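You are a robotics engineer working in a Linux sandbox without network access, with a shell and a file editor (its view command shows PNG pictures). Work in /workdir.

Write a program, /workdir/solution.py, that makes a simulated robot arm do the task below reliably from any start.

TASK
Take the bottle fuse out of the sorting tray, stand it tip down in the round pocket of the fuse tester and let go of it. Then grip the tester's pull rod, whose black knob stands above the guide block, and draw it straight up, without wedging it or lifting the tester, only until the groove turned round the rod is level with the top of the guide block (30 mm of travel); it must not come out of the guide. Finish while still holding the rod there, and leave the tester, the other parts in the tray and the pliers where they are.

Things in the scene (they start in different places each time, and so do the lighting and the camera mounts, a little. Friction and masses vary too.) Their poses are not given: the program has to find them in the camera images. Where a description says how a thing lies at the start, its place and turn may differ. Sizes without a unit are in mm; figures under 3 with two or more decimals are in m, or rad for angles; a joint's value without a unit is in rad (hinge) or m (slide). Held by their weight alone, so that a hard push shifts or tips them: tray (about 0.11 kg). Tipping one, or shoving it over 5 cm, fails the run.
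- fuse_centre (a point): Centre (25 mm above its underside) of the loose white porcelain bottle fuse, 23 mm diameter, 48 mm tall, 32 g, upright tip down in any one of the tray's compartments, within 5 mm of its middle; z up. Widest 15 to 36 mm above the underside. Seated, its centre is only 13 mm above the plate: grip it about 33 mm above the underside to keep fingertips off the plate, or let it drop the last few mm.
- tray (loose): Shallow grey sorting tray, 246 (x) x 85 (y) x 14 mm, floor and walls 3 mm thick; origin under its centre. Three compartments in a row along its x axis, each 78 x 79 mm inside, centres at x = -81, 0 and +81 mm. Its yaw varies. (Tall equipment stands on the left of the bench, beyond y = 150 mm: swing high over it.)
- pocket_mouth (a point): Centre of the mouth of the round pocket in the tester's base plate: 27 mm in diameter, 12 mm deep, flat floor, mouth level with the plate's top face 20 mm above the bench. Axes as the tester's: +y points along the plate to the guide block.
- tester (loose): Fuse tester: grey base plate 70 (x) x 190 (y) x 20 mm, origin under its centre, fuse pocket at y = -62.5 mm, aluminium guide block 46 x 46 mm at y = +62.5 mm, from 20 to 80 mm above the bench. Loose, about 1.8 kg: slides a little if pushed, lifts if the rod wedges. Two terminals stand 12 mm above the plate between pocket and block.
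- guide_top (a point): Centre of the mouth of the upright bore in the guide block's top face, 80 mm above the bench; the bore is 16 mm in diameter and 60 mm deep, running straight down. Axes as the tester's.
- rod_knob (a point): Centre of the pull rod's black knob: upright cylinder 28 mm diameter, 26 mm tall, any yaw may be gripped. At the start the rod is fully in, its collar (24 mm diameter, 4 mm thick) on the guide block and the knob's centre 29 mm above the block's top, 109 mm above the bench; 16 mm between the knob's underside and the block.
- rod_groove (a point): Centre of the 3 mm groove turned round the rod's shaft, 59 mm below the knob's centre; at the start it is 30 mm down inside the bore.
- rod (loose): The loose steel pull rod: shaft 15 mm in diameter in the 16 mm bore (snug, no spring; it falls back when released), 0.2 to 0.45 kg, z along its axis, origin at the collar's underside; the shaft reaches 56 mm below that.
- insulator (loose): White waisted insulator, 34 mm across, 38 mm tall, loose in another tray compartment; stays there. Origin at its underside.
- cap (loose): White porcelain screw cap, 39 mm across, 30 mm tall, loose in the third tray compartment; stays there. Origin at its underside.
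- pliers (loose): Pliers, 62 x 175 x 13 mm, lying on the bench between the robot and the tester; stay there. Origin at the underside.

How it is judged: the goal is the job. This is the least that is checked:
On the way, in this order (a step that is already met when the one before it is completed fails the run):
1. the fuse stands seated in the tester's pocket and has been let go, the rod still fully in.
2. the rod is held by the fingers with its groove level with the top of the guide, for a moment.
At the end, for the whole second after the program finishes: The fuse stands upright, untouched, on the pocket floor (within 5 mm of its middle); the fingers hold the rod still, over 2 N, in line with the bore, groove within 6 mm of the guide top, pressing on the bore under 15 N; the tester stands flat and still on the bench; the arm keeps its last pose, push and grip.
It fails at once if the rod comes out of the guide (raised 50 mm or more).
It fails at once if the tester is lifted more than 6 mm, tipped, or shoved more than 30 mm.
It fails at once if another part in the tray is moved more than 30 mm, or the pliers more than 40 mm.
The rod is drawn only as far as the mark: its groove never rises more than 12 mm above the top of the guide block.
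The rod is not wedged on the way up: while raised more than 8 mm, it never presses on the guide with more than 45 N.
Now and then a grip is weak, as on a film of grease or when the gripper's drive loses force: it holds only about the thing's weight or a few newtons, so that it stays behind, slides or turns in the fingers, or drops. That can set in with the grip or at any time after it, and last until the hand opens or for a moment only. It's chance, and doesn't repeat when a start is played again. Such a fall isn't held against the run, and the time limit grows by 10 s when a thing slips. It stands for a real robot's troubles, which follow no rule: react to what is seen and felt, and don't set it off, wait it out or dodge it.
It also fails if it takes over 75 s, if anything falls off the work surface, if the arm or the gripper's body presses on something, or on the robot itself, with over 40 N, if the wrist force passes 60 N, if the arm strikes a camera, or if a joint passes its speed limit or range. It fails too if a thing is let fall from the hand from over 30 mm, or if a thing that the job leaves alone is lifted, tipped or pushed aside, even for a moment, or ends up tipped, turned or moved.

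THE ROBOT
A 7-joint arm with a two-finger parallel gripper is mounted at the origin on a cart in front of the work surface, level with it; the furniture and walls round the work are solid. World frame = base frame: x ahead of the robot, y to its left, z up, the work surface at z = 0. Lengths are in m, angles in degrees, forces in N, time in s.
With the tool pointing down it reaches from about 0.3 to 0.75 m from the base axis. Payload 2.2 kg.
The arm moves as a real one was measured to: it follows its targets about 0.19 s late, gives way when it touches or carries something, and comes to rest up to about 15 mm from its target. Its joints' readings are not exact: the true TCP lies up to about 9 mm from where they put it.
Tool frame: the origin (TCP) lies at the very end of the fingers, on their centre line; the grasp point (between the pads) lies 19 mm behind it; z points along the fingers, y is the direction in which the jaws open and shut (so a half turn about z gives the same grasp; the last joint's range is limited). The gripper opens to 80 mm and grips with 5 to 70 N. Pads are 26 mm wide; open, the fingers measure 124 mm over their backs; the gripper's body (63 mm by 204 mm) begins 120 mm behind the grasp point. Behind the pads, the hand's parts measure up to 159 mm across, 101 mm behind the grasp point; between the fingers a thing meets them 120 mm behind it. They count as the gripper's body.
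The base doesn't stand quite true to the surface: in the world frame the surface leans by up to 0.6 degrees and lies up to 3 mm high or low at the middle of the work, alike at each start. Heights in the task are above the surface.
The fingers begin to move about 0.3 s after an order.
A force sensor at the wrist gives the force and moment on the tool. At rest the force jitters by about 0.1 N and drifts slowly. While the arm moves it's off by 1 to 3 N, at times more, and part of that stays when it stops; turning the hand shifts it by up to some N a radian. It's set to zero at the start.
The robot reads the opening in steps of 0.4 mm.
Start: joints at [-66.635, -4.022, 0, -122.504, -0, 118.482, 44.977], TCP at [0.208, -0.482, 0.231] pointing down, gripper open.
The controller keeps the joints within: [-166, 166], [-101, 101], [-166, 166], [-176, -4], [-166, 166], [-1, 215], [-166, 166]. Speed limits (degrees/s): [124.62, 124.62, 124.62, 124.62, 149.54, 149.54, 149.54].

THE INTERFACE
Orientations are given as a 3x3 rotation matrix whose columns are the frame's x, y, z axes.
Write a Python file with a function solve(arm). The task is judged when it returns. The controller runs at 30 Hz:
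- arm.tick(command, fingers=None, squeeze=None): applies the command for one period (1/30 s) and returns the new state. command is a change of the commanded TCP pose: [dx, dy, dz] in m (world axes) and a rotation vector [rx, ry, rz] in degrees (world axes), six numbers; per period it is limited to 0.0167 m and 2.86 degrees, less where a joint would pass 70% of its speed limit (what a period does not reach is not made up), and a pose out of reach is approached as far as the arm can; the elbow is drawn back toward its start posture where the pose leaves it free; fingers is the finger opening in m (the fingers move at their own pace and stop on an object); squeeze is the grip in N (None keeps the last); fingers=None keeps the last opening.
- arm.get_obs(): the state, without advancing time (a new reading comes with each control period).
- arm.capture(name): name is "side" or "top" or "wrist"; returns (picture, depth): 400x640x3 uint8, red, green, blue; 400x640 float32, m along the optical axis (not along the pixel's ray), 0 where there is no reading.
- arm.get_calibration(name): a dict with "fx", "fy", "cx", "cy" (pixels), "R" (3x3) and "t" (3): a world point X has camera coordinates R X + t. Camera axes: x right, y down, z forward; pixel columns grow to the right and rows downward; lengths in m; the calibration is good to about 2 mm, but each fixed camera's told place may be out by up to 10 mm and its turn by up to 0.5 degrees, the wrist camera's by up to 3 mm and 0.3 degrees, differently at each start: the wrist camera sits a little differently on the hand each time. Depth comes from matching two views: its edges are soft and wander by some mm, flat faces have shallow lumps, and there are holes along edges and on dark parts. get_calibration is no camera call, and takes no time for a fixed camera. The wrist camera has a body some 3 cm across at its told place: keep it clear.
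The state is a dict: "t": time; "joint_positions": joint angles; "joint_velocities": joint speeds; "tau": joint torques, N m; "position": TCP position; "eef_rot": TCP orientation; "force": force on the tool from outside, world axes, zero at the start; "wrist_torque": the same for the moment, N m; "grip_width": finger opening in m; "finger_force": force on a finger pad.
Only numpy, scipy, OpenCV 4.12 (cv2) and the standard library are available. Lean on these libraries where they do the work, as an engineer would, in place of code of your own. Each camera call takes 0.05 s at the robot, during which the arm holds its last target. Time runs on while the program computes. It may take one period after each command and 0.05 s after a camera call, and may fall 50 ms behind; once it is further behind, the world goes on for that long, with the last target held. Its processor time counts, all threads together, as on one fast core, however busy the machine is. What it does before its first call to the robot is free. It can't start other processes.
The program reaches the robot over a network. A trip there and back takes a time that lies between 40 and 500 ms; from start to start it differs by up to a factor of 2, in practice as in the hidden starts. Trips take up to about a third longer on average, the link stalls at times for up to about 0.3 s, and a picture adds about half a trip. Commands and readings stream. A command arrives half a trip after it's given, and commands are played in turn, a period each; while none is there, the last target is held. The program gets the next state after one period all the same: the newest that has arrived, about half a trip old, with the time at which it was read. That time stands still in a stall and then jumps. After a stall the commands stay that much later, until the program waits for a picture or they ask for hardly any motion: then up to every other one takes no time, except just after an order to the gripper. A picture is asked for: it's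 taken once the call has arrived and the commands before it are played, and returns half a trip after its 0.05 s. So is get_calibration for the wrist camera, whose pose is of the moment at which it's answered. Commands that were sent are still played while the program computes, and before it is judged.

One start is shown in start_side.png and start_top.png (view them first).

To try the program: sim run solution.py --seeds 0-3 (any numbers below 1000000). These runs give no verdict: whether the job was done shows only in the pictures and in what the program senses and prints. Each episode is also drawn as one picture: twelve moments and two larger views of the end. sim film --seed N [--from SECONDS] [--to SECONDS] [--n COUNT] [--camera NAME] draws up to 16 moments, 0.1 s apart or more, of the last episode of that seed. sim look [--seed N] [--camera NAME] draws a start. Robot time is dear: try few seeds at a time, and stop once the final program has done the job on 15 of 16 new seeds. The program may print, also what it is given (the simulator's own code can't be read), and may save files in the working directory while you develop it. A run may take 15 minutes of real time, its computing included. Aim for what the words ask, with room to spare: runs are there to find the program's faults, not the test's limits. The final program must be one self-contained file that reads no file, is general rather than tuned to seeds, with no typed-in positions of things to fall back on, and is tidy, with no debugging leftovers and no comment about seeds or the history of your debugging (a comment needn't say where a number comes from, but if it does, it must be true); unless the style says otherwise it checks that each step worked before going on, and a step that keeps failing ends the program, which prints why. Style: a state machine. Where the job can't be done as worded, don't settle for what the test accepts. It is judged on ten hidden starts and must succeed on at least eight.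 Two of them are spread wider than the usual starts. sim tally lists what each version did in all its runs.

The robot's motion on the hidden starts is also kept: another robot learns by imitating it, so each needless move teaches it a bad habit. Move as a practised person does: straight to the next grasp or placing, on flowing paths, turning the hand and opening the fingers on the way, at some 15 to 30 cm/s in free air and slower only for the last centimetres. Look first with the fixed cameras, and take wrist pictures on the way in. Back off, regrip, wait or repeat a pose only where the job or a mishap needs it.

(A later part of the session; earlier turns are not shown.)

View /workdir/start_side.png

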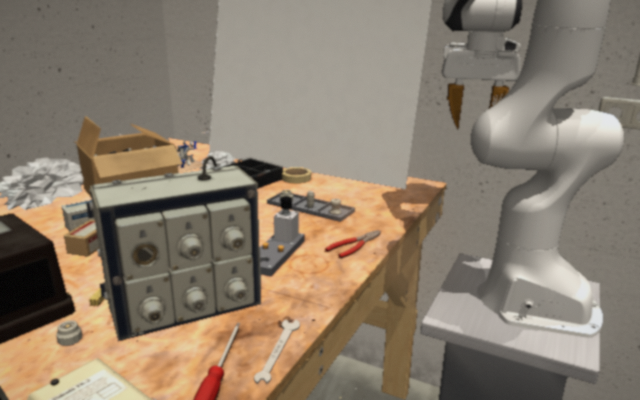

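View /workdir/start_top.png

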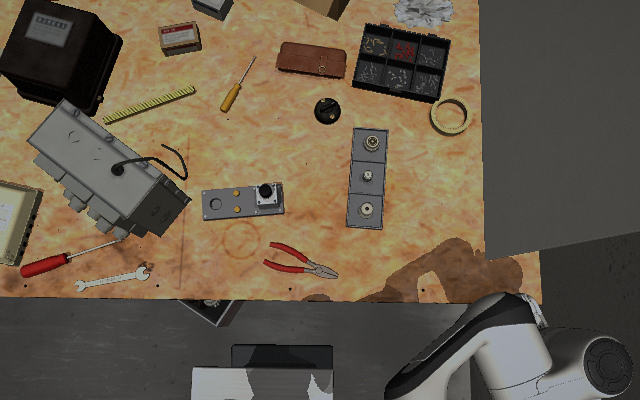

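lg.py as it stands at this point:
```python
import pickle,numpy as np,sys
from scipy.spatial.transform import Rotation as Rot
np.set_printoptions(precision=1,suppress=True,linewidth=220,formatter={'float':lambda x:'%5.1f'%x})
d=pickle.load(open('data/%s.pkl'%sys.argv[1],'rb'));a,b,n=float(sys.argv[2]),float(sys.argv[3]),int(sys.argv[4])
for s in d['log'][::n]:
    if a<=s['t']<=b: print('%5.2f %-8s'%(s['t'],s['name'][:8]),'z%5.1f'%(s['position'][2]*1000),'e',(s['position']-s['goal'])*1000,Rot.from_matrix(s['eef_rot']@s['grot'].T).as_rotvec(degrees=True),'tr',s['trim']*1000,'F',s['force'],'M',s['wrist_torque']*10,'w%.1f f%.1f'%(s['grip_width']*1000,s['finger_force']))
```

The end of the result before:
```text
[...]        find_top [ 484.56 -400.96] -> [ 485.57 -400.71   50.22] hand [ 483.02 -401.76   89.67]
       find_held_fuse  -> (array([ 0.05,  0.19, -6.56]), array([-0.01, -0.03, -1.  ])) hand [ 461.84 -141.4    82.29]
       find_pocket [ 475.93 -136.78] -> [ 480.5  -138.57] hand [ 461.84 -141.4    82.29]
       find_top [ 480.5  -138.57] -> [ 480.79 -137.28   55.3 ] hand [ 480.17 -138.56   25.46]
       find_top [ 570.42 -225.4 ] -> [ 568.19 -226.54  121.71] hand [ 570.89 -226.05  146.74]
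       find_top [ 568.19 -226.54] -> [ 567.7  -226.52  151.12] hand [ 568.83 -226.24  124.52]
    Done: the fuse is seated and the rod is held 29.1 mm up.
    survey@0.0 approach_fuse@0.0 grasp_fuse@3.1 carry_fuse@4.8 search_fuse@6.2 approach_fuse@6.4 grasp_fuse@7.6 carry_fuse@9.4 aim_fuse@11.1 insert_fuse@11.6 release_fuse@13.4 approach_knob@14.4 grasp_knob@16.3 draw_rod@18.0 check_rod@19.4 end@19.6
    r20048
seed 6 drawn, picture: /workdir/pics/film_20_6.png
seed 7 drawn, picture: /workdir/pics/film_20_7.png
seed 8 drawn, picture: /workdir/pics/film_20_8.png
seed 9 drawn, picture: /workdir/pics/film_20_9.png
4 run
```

```bash
cd /workdir; python3 lg.py r20048 4.3 6.8 2; echo; python3 lg.py r71072 7.2 10 3; echo; python3 lg.py r71072 12 17 4; echo;  python3 lg.py r10500 15.5 19 4
```

View /workdir/pics/film_20_8.png

```text
 4.35 grasp_fu z 32.6 e [  0.6   1.1  -0.7] [  0.1  -0.0  -0.2] tr [ -1.4  -1.9   4.3] F [ -1.2   2.9   0.1] M [ -0.4   0.4  -0.4] w44.2 f0.0
 4.42 grasp_fu z 32.9 e [  0.7   0.9  -0.3] [  0.1  -0.0  -0.1] tr [ -1.0  -1.8   4.0] F [ -1.3   3.1  -0.0] M [ -0.4   0.4  -0.4] w40.6 f0.0
 4.47 grasp_fu z 32.9 e [  0.6   0.8  -0.3] [  0.1  -0.0  -0.1] tr [ -0.9  -1.5   4.1] F [ -1.3   3.0  -0.2] M [ -0.5   0.4  -0.4] w35.5 f0.0
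 4.55 grasp_fu z 32.9 e [  0.5   0.6  -0.3] [  0.1   0.0  -0.2] tr [ -0.9  -1.2   4.3] F [ -1.3   2.8   0.1] M [ -0.4   0.5  -0.4] w28.4 f0.0
 4.62 grasp_fu z 32.9 e [  0.4   0.5  -0.3] [  0.0   0.0  -0.2] tr [ -0.9  -1.2   4.3] F [ -1.2   2.7   0.0] M [ -0.6   0.3  -0.4] w21.5 f0.5
 4.67 grasp_fu z 32.9 e [  0.3   0.4  -0.3] [  0.0   0.0  -0.1] tr [ -0.8  -1.2   4.3] F [ -1.3   2.8   0.3] M [ -0.0   0.3  -0.4] w19.4 f20.0
 4.75 grasp_fu z 32.9 e [  0.3   0.4  -0.4] [  0.0   0.0  -0.1] tr [ -0.7  -1.0   4.3] F [ -1.2   2.8   0.5] M [  0.2   0.1  -0.4] w19.4 f20.0
 4.82 carry_fu z 32.9 e [  0.3   0.4  -2.8] [  0.0   0.0  -0.0] tr [ -2.2   0.8   6.0] F [ -1.0   2.6   0.5] M [ -0.4   0.1  -0.3] w18.7 f14.8
 4.88 carry_fu z 32.9 e [  0.1   0.3  -9.3] [ -0.0   0.1  -0.0] tr [ -2.4   2.6   7.0] F [ -1.2   2.7   0.3] M [ -0.5   0.2  -0.3] w20.8 f2.6
 4.95 carry_fu z 32.8 e [ -0.1   0.0 -18.4] [ -0.0   0.1  -0.0] tr [ -1.9   3.2   7.3] F [ -1.3   2.8   0.2] M [ -0.2   0.2  -0.4] w21.2 f2.2
 5.02 carry_fu z 33.0 e [ -0.1  -0.1 -28.7] [ -0.1   0.1  -0.0] tr [ -1.5   3.1   7.5] F [ -1.3   2.7  -0.8] M [ -0.2   0.6  -0.4] w21.2 f2.1
 5.07 carry_fu z 33.6 e [  0.2  -2.1 -38.5] [ -0.1   0.1  -0.0] tr [ -2.5   4.1   7.3] F [ -1.1   2.9  -0.9] M [ -0.2   0.2  -0.3] w21.2 f2.1
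 5.15 carry_fu z 37.2 e [  0.7  -7.3 -44.0] [ -0.1   0.1   0.0] tr [ -3.7   5.2   7.1] F [ -1.3   2.5  -1.2] M [ -0.4   0.5  -0.2] w20.8 f2.1
 5.22 carry_fu z 43.1 e [  1.3 -15.2 -44.6] [ -0.1   0.1   0.0] tr [ -3.8   5.8   7.0] F [ -1.0   2.5  -1.8] M [ -0.3   0.7  -0.4] w20.5 f2.1
 5.27 carry_fu z 49.3 e [  2.3 -25.9 -40.8] [ -0.0   0.1   0.1] tr [ -3.8   6.1   7.0] F [ -0.8   1.4  -1.7] M [ -0.4   0.4  -0.3] w19.7 f2.1
 5.35 carry_fu z 62.2 e [  3.5 -38.2 -27.9] [ -0.1   0.1  -0.0] tr [ -2.7   3.4   6.3] F [ -0.8   2.6  -1.1] M [ -1.0   0.9  -0.4] w8.6 f0.0
 5.42 carry_fu z 73.3 e [  4.2 -36.2 -16.8] [ -0.1   0.0   0.0] tr [ -2.2   1.0   5.8] F [ -0.4   1.8   0.1] M [ -1.5   0.6  -0.5] w2.2 f0.0
 5.48 carry_fu z 83.2 e [  5.6 -31.6  -6.9] [ -0.1  -0.1   0.2] tr [ -2.8  -0.5   5.6] F [ -2.0   1.2   0.9] M [ -1.7   0.2  -0.3] w0.4 f0.0
 5.55 carry_fu z 89.9 e [  6.8 -24.2  -0.2] [ -0.3  -0.2   0.3] tr [ -1.8   0.8   5.5] F [ -0.5   2.2   1.8] M [ -1.0   0.6  -0.5] w0.4 f0.0
 5.61 carry_fu z 93.0 e [  7.0 -15.8   2.9] [ -0.3  -0.2   0.4] tr [ -0.7   2.4   5.4] F [ -0.5   2.6   0.2] M [  0.4   0.4  -0.3] w0.4 f0.0
 5.68 carry_fu z 94.3 e [  6.5  -6.0   4.2] [ -0.2  -0.0   0.6] tr [  0.2   2.3   4.1] F [ -1.1   2.1   0.2] M [  1.2   0.2  -0.3] w0.4 f0.0
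 5.75 carry_fu z 94.1 e [  5.6  -0.6   4.1] [ -0.2   0.1   0.7] tr [  1.6   1.2   1.7] F [ -0.9   2.9   0.3] M [  1.1   0.2  -0.3] w0.4 f0.0
 5.81 carry_fu z 93.5 e [  4.7   1.5   3.4] [ -0.2   0.1   0.7] tr [  2.0   0.9   0.9] F [ -1.1   3.4  -0.1] M [  0.8   0.2  -0.3] w2.5 f0.0
 5.87 carry_fu z 92.7 e [  3.5   1.9   2.6] [ -0.2   0.2   0.6] tr [  2.1   0.8   1.2] F [ -1.2   3.2  -0.1] M [  0.2   0.7  -0.4] w7.5 f0.0
 5.95 carry_fu z 91.6 e [  2.0   1.3   1.5] [ -0.1   0.2   0.4] tr [  1.2   1.2   2.2] F [ -1.3   2.7  -0.1] M [ -0.4   0.4  -0.4] w15.4 f0.0
 6.01 carry_fu z 91.1 e [  1.2   0.7   1.0] [ -0.1   0.2   0.3] tr [  0.6   1.0   2.7] F [ -1.0   2.7  -0.5] M [ -0.4   0.6  -0.3] w21.2 f0.0
 6.08 carry_fu z 90.9 e [  0.7   0.2   0.8] [ -0.1   0.1   0.2] tr [  0.2   0.5   2.6] F [ -1.1   2.6  -0.2] M [ -0.3   0.6  -0.3] w28.7 f0.0
 6.15 carry_fu z 91.0 e [  0.5  -0.2   0.9] [ -0.1   0.1   0.1] tr [ -0.5   0.1   2.5] F [ -1.2   2.6  -0.1] M [ -0.4   0.4  -0.4] w35.2 f0.0
 6.20 carry_fu z 90.9 e [  0.3  -0.4   0.8] [ -0.1   0.1   0.0] tr [ -0.6   0.1   2.4] F [ -1.3   2.8  -0.5] M [ -0.4   0.4  -0.3] w40.2 f0.0
 6.58 approach z 90.7 e [ -0.7   0.7   0.0] [ -0.1   0.1  -0.1] tr [  1.4  -0.3   2.2] F [ -1.1   2.7  -0.3] M [ -0.4   0.5  -0.4] w44.2 f0.0
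 6.65 approach z 90.7 e [ -1.0   6.7  -1.5] [ -0.1   0.1  -0.1] tr [  2.2  -0.2   1.6] F [ -1.3   2.8  -0.2] M [ -0.2   0.5  -0.2] w44.2 f0.0
 6.72 approach z 90.7 e [ -1.4  14.7  -3.5] [ -0.2   0.1  -0.1] tr [  2.3  -0.2   1.5] F [ -1.1   2.7  -0.2] M [ -0.3   0.5  -0.4] w44.2 f0.0
 6.78 approach z 90.7 e [ -2.0  22.9  -5.7] [ -0.2   0.1  -0.1] tr [  2.4  -0.2   1.4] F [ -1.0   2.9  -0.4] M [  0.0   0.3  -0.3] w44.2 f0.0

 7.39 insert_f z 85.5 e [ -0.0  -0.7   1.7] [ -0.2  -0.0   0.1] tr [  1.6   1.0   3.1] F [ -1.3   1.2  -0.5] M [  0.5   0.4   0.3] w19.4 f20.0
 7.50 insert_f z 85.6 e [ -4.3   1.0  10.7] [ -0.1   0.1   0.1] tr [  7.5  -3.0   1.1] F [ -1.5   1.1  -0.5] M [  0.5   0.5   0.2] w19.4 f20.0
 7.60 insert_f z 85.5 e [ -9.8   2.9  22.0] [ -0.1   0.2   0.1] tr [  8.2  -4.9   0.8] F [ -1.2   1.5   0.1] M [  0.6   0.3   0.2] w19.4 f20.0
 7.69 insert_f z 84.0 e [-13.9   3.8  29.5] [ -0.1   0.3   0.0] tr [  8.3  -5.1   0.8] F [ -1.4   2.1   0.0] M [  0.6   0.9   0.3] w19.4 f20.0
 7.80 insert_f z 77.7 e [-12.4   2.6  25.4] [ -0.2   0.1  -0.0] tr [  8.3  -5.1   0.7] F [ -1.3   1.4   0.6] M [  0.5   0.7   0.3] w19.4 f20.0
 7.90 insert_f z 68.3 e [ -8.9   1.3  16.0] [ -0.2  -0.0  -0.1] tr [  8.4  -4.2   0.7] F [ -1.2   1.5  -0.3] M [  0.5   0.6   0.2] w19.4 f20.0
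 8.00 insert_f z 58.6 e [ -5.7   0.2   6.4] [ -0.1   0.0  -0.1] tr [  5.4  -1.3   1.5] F [ -1.4   0.7   0.2] M [  0.4   0.4   0.1] w19.4 f20.0
 8.10 insert_f z 52.3 e [ -3.6  -0.3   0.0] [ -0.1   0.1  -0.1] tr [  2.1   0.6   5.3] F [ -1.5   1.3  -0.9] M [  0.2   0.3   0.2] w19.4 f20.0
 8.20 insert_f z 50.1 e [ -2.3  -0.4  -0.7] [ -0.0   0.2  -0.2] tr [  1.5  -0.0   6.1] F [ -1.3   1.1  -1.0] M [  0.5   0.5   0.3] w19.4 f20.0
 8.28 insert_f z 50.6 e [ -1.3  -0.7   3.3] [ -0.0   0.1  -0.2] tr [  5.6  -1.1   1.7] F [ -1.3   0.7  -0.3] M [  0.5   0.5   0.2] w19.4 f20.0
 8.39 insert_f z 51.3 e [ -0.3  -0.8   8.5] [ -0.1  -0.0  -0.2] tr [  5.1  -2.0   0.4] F [ -1.2   1.0  -0.1] M [  0.4   0.1   0.3] w19.4 f20.0
 8.49 insert_f z 51.2 e [ -0.4  -1.1  12.4] [ -0.1   0.0  -0.1] tr [  5.2  -1.6   0.3] F [ -1.4   1.1  -0.1] M [  0.4   0.7   0.2] w19.4 f20.0
 8.60 insert_f z 49.7 e [ -0.2  -1.5  13.2] [ -0.3   0.0  -0.1] tr [  5.2   0.6   0.2] F [ -1.4   1.2   0.6] M [  0.5   0.6   0.1] w19.4 f20.0
 8.70 insert_f z 46.0 e [  0.2  -1.7   9.7] [ -0.4  -0.0  -0.1] tr [  5.4   2.4   0.2] F [ -1.0   0.7  -0.7] M [  0.6   0.4   0.2] w19.4 f20.0
 8.80 insert_f z 41.4 e [  0.3  -1.2   5.1] [ -0.4   0.0  -0.0] tr [  5.2   2.7   0.7] F [ -1.5   0.6  -0.3] M [  0.5   0.5   0.3] w19.4 f20.0
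 8.90 insert_f z 37.7 e [  0.1  -0.5   1.4] [ -0.2   0.1  -0.1] tr [  1.8   2.0   4.4] F [ -1.3   0.9  -0.6] M [  0.5   0.6   0.2] w19.4 f20.0
 9.00 release_ z 36.0 e [ -0.0   0.3  -0.2] [  0.0   0.1  -0.0] tr [  0.2  -0.7   5.7] F [ -1.0   1.3  -0.7] M [  0.6   0.4   0.1] w19.4 f20.0
 9.10 release_ z 36.0 e [ -0.0   0.4  -0.3] [  0.1   0.1  -0.0] tr [  1.2  -2.0   4.6] F [ -1.3   1.2  -1.0] M [  1.0   0.8   0.1] w19.4 f20.0
 9.20 release_ z 35.9 e [ -0.3  -0.7  -0.4] [ -0.1   0.1  -0.1] tr [  1.8   1.3   4.6] F [ -1.2   1.1  -0.8] M [  0.6   0.9   0.1] w19.4 f20.0
 9.28 release_ z 35.8 e [ -0.6  -1.5  -0.5] [ -0.2   0.2  -0.1] tr [  2.2   3.0   4.8] F [ -1.4   0.9  -0.9] M [  0.4   0.7   0.2] w19.4 f20.0
 9.39 release_ z 35.7 e [ -0.6  -1.6  -0.6] [ -0.4   0.2   0.0] tr [  2.3   3.3   4.8] F [ -1.4   1.4  -0.1] M [  0.7   0.4   0.3] w24.1 f0.0
 9.50 release_ z 35.7 e [ -0.5  -0.7  -0.6] [ -0.2   0.2  -0.1] tr [  2.2   2.3   4.9] F [ -1.5   0.7   0.1] M [  0.5   0.4   0.2] w34.1 f0.0
 9.80 approach z 35.7 e [ -0.2  -0.1  -1.3] [  0.0   0.1  -0.0] tr [  1.2   0.8   5.6] F [ -1.5   1.0  -0.2] M [  0.3   0.5   0.2] w43.8 f0.0
 9.91 approach z 35.7 e [ -0.2  -0.4 -10.1] [ -0.1   0.1  -0.0] tr [ -1.8   3.4   7.4] F [ -1.3   1.0   0.2] M [  0.5   0.5   0.2] w44.2 f0.0

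12.15 grasp_kn z159.8 e [  1.9   0.6   4.6] [ -0.1  -0.1   0.0] tr [  3.3   0.7   0.7] F [ -1.1   0.8  -0.2] M [  0.2   0.6   0.2] w60.0 f0.0
12.29 grasp_kn z159.7 e [  2.1   1.1  15.9] [ -0.1  -0.1   0.0] tr [  3.6  -0.6  -0.5] F [ -1.0   0.8  -0.1] M [  0.3   0.6   0.1] w60.0 f0.0
12.43 grasp_kn z157.8 e [  2.5   1.8  29.4] [ -0.1  -0.2   0.0] tr [  3.1  -2.3  -0.6] F [ -1.3   0.7   0.4] M [  0.4   0.6   0.2] w60.0 f0.0
12.56 grasp_kn z149.4 e [  2.8   2.7  35.9] [ -0.0  -0.4   0.1] tr [  2.7  -3.7  -0.6] F [ -1.6   0.5   0.1] M [  0.5   0.6   0.2] w52.4 f0.0
12.69 grasp_kn z134.6 e [  2.5   3.6  31.2] [  0.0  -0.4   0.1] tr [  2.6  -3.8  -0.6] F [ -1.9   1.6   0.4] M [  0.5   0.6   0.2] w48.1 f0.0
12.82 grasp_kn z119.1 e [  1.7   3.7  17.5] [  0.1  -0.3   0.1] tr [  2.5  -3.7  -0.6] F [ -0.9   1.4   0.3] M [  0.4   0.8   0.2] w48.1 f0.0
12.96 grasp_kn z105.5 e [  1.0   3.4   3.9] [  0.2  -0.1   0.1] tr [  0.4  -3.1   4.3] F [ -2.0   1.6  -0.1] M [  0.3   0.8   0.2] w48.1 f0.0
13.09 grasp_kn z100.2 e [  0.9   3.2  -1.4] [  0.3   0.0   0.1] tr [ -3.5  -2.2   7.2] F [ -1.1   0.9  -0.0] M [  0.2  -0.0   0.3] w48.1 f0.0
13.22 grasp_kn z100.2 e [  0.9   3.2  -1.4] [  0.3   0.0   0.1] tr [ -2.2  -2.9   6.6] F [ -1.3   1.0  -0.1] M [  0.4   0.5   0.2] w48.1 f0.0
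13.36 grasp_kn z101.0 e [  1.2   3.1  -0.6] [  0.2  -0.1   0.1] tr [ -1.3  -3.6   5.4] F [ -1.4   0.9   0.0] M [  0.3   0.6   0.2] w48.1 f0.0
13.47 grasp_kn z101.5 e [  1.4   2.9  -0.1] [  0.2  -0.1   0.0] tr [ -1.0  -4.0   4.7] F [ -1.2   1.0   0.0] M [  0.3   0.5   0.2] w48.1 f0.0
13.62 grasp_kn z101.5 e [  1.4   2.7  -0.1] [  0.2  -0.1   0.0] tr [ -1.2  -4.3   4.9] F [ -1.2   1.1  -0.0] M [  0.3   0.5   0.2] w48.1 f0.0
13.76 grasp_kn z101.5 e [  1.2   2.3  -0.1] [  0.2  -0.1   0.0] tr [ -1.5  -4.6   5.0] F [ -1.3   0.7  -0.1] M [  0.3   0.6   0.2] w48.1 f0.0
13.88 grasp_kn z101.5 e [  1.2   2.0  -0.1] [  0.2  -0.1   0.0] tr [ -1.6  -4.8   5.0] F [ -1.5   1.1  -0.2] M [  0.4   0.6   0.2] w48.1 f0.0
14.03 grasp_kn z101.5 e [  1.1   1.6  -0.1] [  0.1  -0.1   0.0] tr [ -1.7  -4.9   5.0] F [ -1.4   1.2  -0.2] M [  0.4   0.7   0.3] w48.1 f0.0
14.15 grasp_kn z101.5 e [  1.0   1.4  -0.1] [  0.1  -0.1   0.0] tr [ -1.7  -4.7   5.0] F [ -1.4   1.1   0.0] M [  0.4   0.6   0.2] w48.1 f0.0
14.29 grasp_kn z101.5 e [  0.9   1.2  -0.1] [  0.1  -0.1   0.0] tr [ -1.8  -4.8   5.0] F [ -1.4   1.0  -0.0] M [  0.4   0.6   0.2] w48.1 f0.0
14.41 grasp_kn z101.5 e [  0.9   1.1  -0.1] [  0.1  -0.1   0.0] tr [ -1.9  -4.9   5.0] F [ -1.3   1.0  -0.0] M [  0.4   0.6   0.2] w47.7 f0.0
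14.53 grasp_kn z101.5 e [  0.8   1.0  -0.1] [  0.1  -0.1  -0.0] tr [ -1.9  -5.1   5.1] F [ -1.4   1.0  -0.1] M [  0.5   0.6   0.2] w38.8 f0.0
14.69 grasp_kn z101.5 e [  0.7   0.5  -0.1] [  0.1  -0.1  -0.0] tr [ -1.7  -3.8   5.0] F [ -1.1   1.2   0.6] M [  2.0  -0.6   0.2] w25.1 f30.0
14.82 draw_rod z101.5 e [  0.7   0.5  -0.2] [  0.1  -0.1  -0.0] tr [ -0.8  -5.1   8.0] F [ -1.1   1.3   0.5] M [  1.7  -0.1   0.1] w25.1 f30.0
14.96 draw_rod z101.5 e [  0.7   0.5  -2.3] [  0.1  -0.1  -0.0] tr [ -1.4  -5.0  13.1] F [ -1.1   1.1   0.4] M [  1.0   0.0   0.1] w25.1 f30.0
15.08 draw_rod z101.6 e [  0.8   0.4  -6.4] [  0.1  -0.1  -0.0] tr [ -0.4  -5.0  14.3] F [ -1.2   0.9  -2.5] M [  0.5   0.1   0.1] w25.1 f30.0
15.22 draw_rod z102.4 e [  0.9   0.4 -11.2] [  0.1  -0.1  -0.0] tr [  0.4  -4.9  14.6] F [ -0.9   0.9  -3.5] M [  0.4   0.3   0.3] w25.1 f30.0
15.36 draw_rod z105.9 e [  0.5   0.4 -13.7] [  0.1  -0.1  -0.0] tr [  0.5  -4.3  14.6] F [ -1.2   0.9  -3.3] M [  0.4   0.7   0.2] w25.1 f30.0
15.48 draw_rod z110.8 e [  0.9   0.1 -14.3] [  0.0  -0.2  -0.1] tr [  0.5  -3.9  14.6] F [ -1.4   1.4  -3.6] M [  0.4   0.5   0.1] w25.1 f30.0
15.62 draw_rod z116.5 e [  0.9  -0.0 -12.9] [  0.0  -0.1  -0.1] tr [  0.5  -3.5  14.7] F [ -1.6   0.6  -3.8] M [  0.4   1.0   0.2] w25.1 f30.0
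15.74 draw_rod z121.5 e [  0.9  -0.2 -10.0] [ -0.0  -0.1  -0.1] tr [  0.4  -3.3  14.8] F [ -0.8   0.7  -3.9] M [  0.5   1.1   0.1] w25.1 f30.0
15.89 draw_rod z127.4 e [  0.8  -0.3  -4.1] [ -0.0  -0.1  -0.1] tr [ -1.0  -2.8  14.2] F [ -1.3   1.5  -3.1] M [  1.4   0.9   0.2] w25.1 f30.0
16.02 draw_rod z131.1 e [  0.6  -0.4  -0.4] [ -0.1  -0.1  -0.1] tr [  2.0  -3.6   9.7] F [ -1.9   1.4  -2.6] M [  1.8   0.7   0.1] w25.1 f30.0
16.16 draw_rod z132.7 e [  0.4  -0.3   1.2] [ -0.1  -0.2  -0.1] tr [  4.0  -4.1   7.5] F [ -1.7   1.4  -2.9] M [  1.9   1.0   0.2] w25.1 f30.0
16.52 after    z132.7 e [  0.4  -0.4   1.2] [ -0.1  -0.2  -0.1] tr [  3.2  -3.7   8.0] F [ -1.3   1.4  -3.2] M [  1.8   0.7   0.2] w25.1 f30.0
16.66 after    z132.7 e [  0.4  -0.3   1.2] [ -0.1  -0.2  -0.1] tr [  3.2  -3.7   8.0] F [ -1.4   1.3  -3.2] M [  1.8   0.7   0.2] w25.1 f30.0
16.79 after    z132.7 e [  0.4  -0.4   1.2] [ -0.1  -0.2  -0.1] tr [  3.2  -3.7   8.0] F [ -1.4   1.4  -3.3] M [  1.8   0.7   0.1] w25.1 f30.0
16.92 after    z132.7 e [  0.5  -0.4   1.2] [ -0.1  -0.2  -0.1] tr [  3.2  -3.7   8.0] F [ -1.5   1.4  -3.3] M [  1.7   0.8   0.2] w25.1 f30.0

15.52 grasp_kn z101.6 e [  0.4   1.9  -1.3] [  0.2  -0.1   0.2] tr [ -2.3  -1.8   6.9] F [ -3.8  -0.9   0.3] M [ -0.4   1.6  -1.0] w46.0 f0.0
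15.66 grasp_kn z101.6 e [  0.4   1.9  -1.3] [  0.2  -0.1   0.2] tr [ -2.3  -2.0   7.0] F [ -3.8  -0.8   0.2] M [ -0.4   1.7  -1.0] w33.0 f0.0
15.79 grasp_kn z102.0 e [  0.3   0.5  -0.9] [  0.1  -0.1   0.1] tr [ -1.3  -0.1   6.4] F [ -3.9  -0.8  -2.4] M [  0.9   1.7  -0.9] w25.1 f30.0
15.93 draw_rod z102.0 e [  0.3   0.9  -1.3] [  0.1  -0.1   0.2] tr [ -0.2  -1.0  11.6] F [ -3.4  -1.5  -2.4] M [ -2.7   0.5  -1.1] w25.1 f30.0
16.04 draw_rod z102.0 e [  0.3   0.8  -4.1] [  0.1  -0.1   0.2] tr [ -0.0  -1.2  15.0] F [ -3.5  -1.2  -2.3] M [ -1.6   0.8  -0.9] w25.1 f30.0
16.19 draw_rod z102.0 e [  0.3   0.8  -8.8] [  0.1  -0.1   0.2] tr [  0.8  -1.7  15.7] F [ -3.5  -1.2  -2.4] M [ -1.5   0.7  -1.0] w25.1 f30.0
16.32 draw_rod z101.9 e [  0.3   0.8 -14.6] [  0.1  -0.1   0.2] tr [  0.7  -2.3  15.8] F [ -3.5  -1.0  -2.5] M [ -1.2   0.7  -0.8] w25.1 f30.0
16.45 draw_rod z102.8 e [  0.6   0.8 -19.7] [  0.1  -0.1   0.2] tr [  0.6  -2.6  15.9] F [ -3.5  -0.9  -2.6] M [ -0.9   1.6  -0.9] w25.1 f30.0
16.59 draw_rod z106.8 e [  1.0   0.8 -20.8] [  0.1  -0.2   0.2] tr [  0.4  -2.9  15.9] F [ -3.5  -0.9  -3.2] M [ -0.6   2.3  -1.0] w25.1 f30.0
16.73 draw_rod z112.6 e [  1.1   0.8 -18.5] [  0.1  -0.2   0.1] tr [  0.1  -3.0  15.6] F [ -3.9  -1.4  -2.6] M [ -0.8   2.7  -1.0] w25.1 f30.0
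16.86 draw_rod z118.8 e [  1.0   0.8 -13.1] [  0.1  -0.2   0.1] tr [ -0.1  -3.1  15.4] F [ -3.9  -0.4  -2.1] M [ -0.8   2.9  -1.0] w25.1 f30.0
16.99 draw_rod z124.9 e [  1.0   0.9  -7.0] [  0.1  -0.2   0.1] tr [ -0.8  -3.2  14.8] F [ -4.5  -1.5  -2.7] M [ -0.7   3.0  -0.9] w25.1 f30.0
17.05 draw_rod z127.4 e [  1.0   0.9  -4.6] [  0.1  -0.2   0.1] tr [ -1.0  -3.3  12.1] F [ -4.6  -1.7  -2.6] M [ -0.8   2.9  -1.0] w25.1 f30.0
17.26 draw_rod z133.7 e [  0.8   0.9   1.7] [  0.1  -0.2   0.1] tr [  1.7  -4.0   9.4] F [ -4.4  -0.7  -2.2] M [ -0.8   2.6  -0.9] w25.1 f30.0
17.39 draw_rod z134.8 e [  0.7   0.9   2.8] [  0.1  -0.2   0.1] tr [  4.4  -4.8   7.0] F [ -4.0  -0.7  -2.5] M [ -0.8   2.2  -1.0] w25.1 f30.0
17.51 draw_rod z134.8 e [  0.6   1.0   2.8] [  0.1  -0.2   0.1] tr [  4.2  -4.8   6.7] F [ -3.7  -0.8  -2.6] M [ -0.7   1.8  -1.0] w25.1 f30.0
17.66 draw_rod z134.8 e [  0.6   1.0   2.8] [  0.1  -0.2   0.1] tr [  4.2  -4.7   6.4] F [ -3.9  -0.7  -2.7] M [ -0.3   1.7  -1.0] w25.1 f30.0
17.77 draw_rod z134.8 e [  0.6   0.7   2.9] [  0.1  -0.2   0.0] tr [  4.4  -3.6   6.1] F [ -3.7  -0.8  -2.4] M [ -0.2   1.7  -0.8] w25.1 f30.0
17.92 draw_rod z134.6 e [  0.4   0.6   2.6] [  0.0  -0.2   0.0] tr [  4.5  -2.9   5.7] F [ -3.8  -1.0  -2.4] M [ -0.2   1.6  -1.1] w25.1 f30.0
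18.06 draw_rod z134.2 e [  0.3   0.6   2.2] [  0.0  -0.1   0.0] tr [  4.3  -3.4   5.4] F [ -3.8  -0.7  -2.3] M [ -0.3   1.6  -1.0] w25.1 f30.0
18.55 after    z133.1 e [ -0.1   0.5   1.1] [  0.1  -0.0   0.0] tr [  4.1  -3.5   5.3] F [ -3.6  -0.7  -2.5] M [ -0.2   1.4  -1.0] w25.1 f30.0
18.70 after    z133.0 e [ -0.2   0.6   1.0] [  0.1  -0.0   0.0] tr [  4.1  -3.5   5.3] F [ -3.8  -0.8  -2.3] M [ -0.3   1.2  -1.0] w25.1 f30.0
18.83 after    z133.0 e [ -0.2   0.6   1.0] [  0.1  -0.0   0.0] tr [  4.1  -3.5   5.3] F [ -3.7  -0.7  -2.3] M [ -0.4   1.2  -0.9] w25.1 f30.0
18.98 after    z133.0 e [ -0.2   0.6   1.0] [  0.1  -0.0   0.0] tr [  4.1  -3.5   5.3] F [ -3.7  -0.8  -2.3] M [ -0.3   1.2  -1.0] w25.1 f30.0
```

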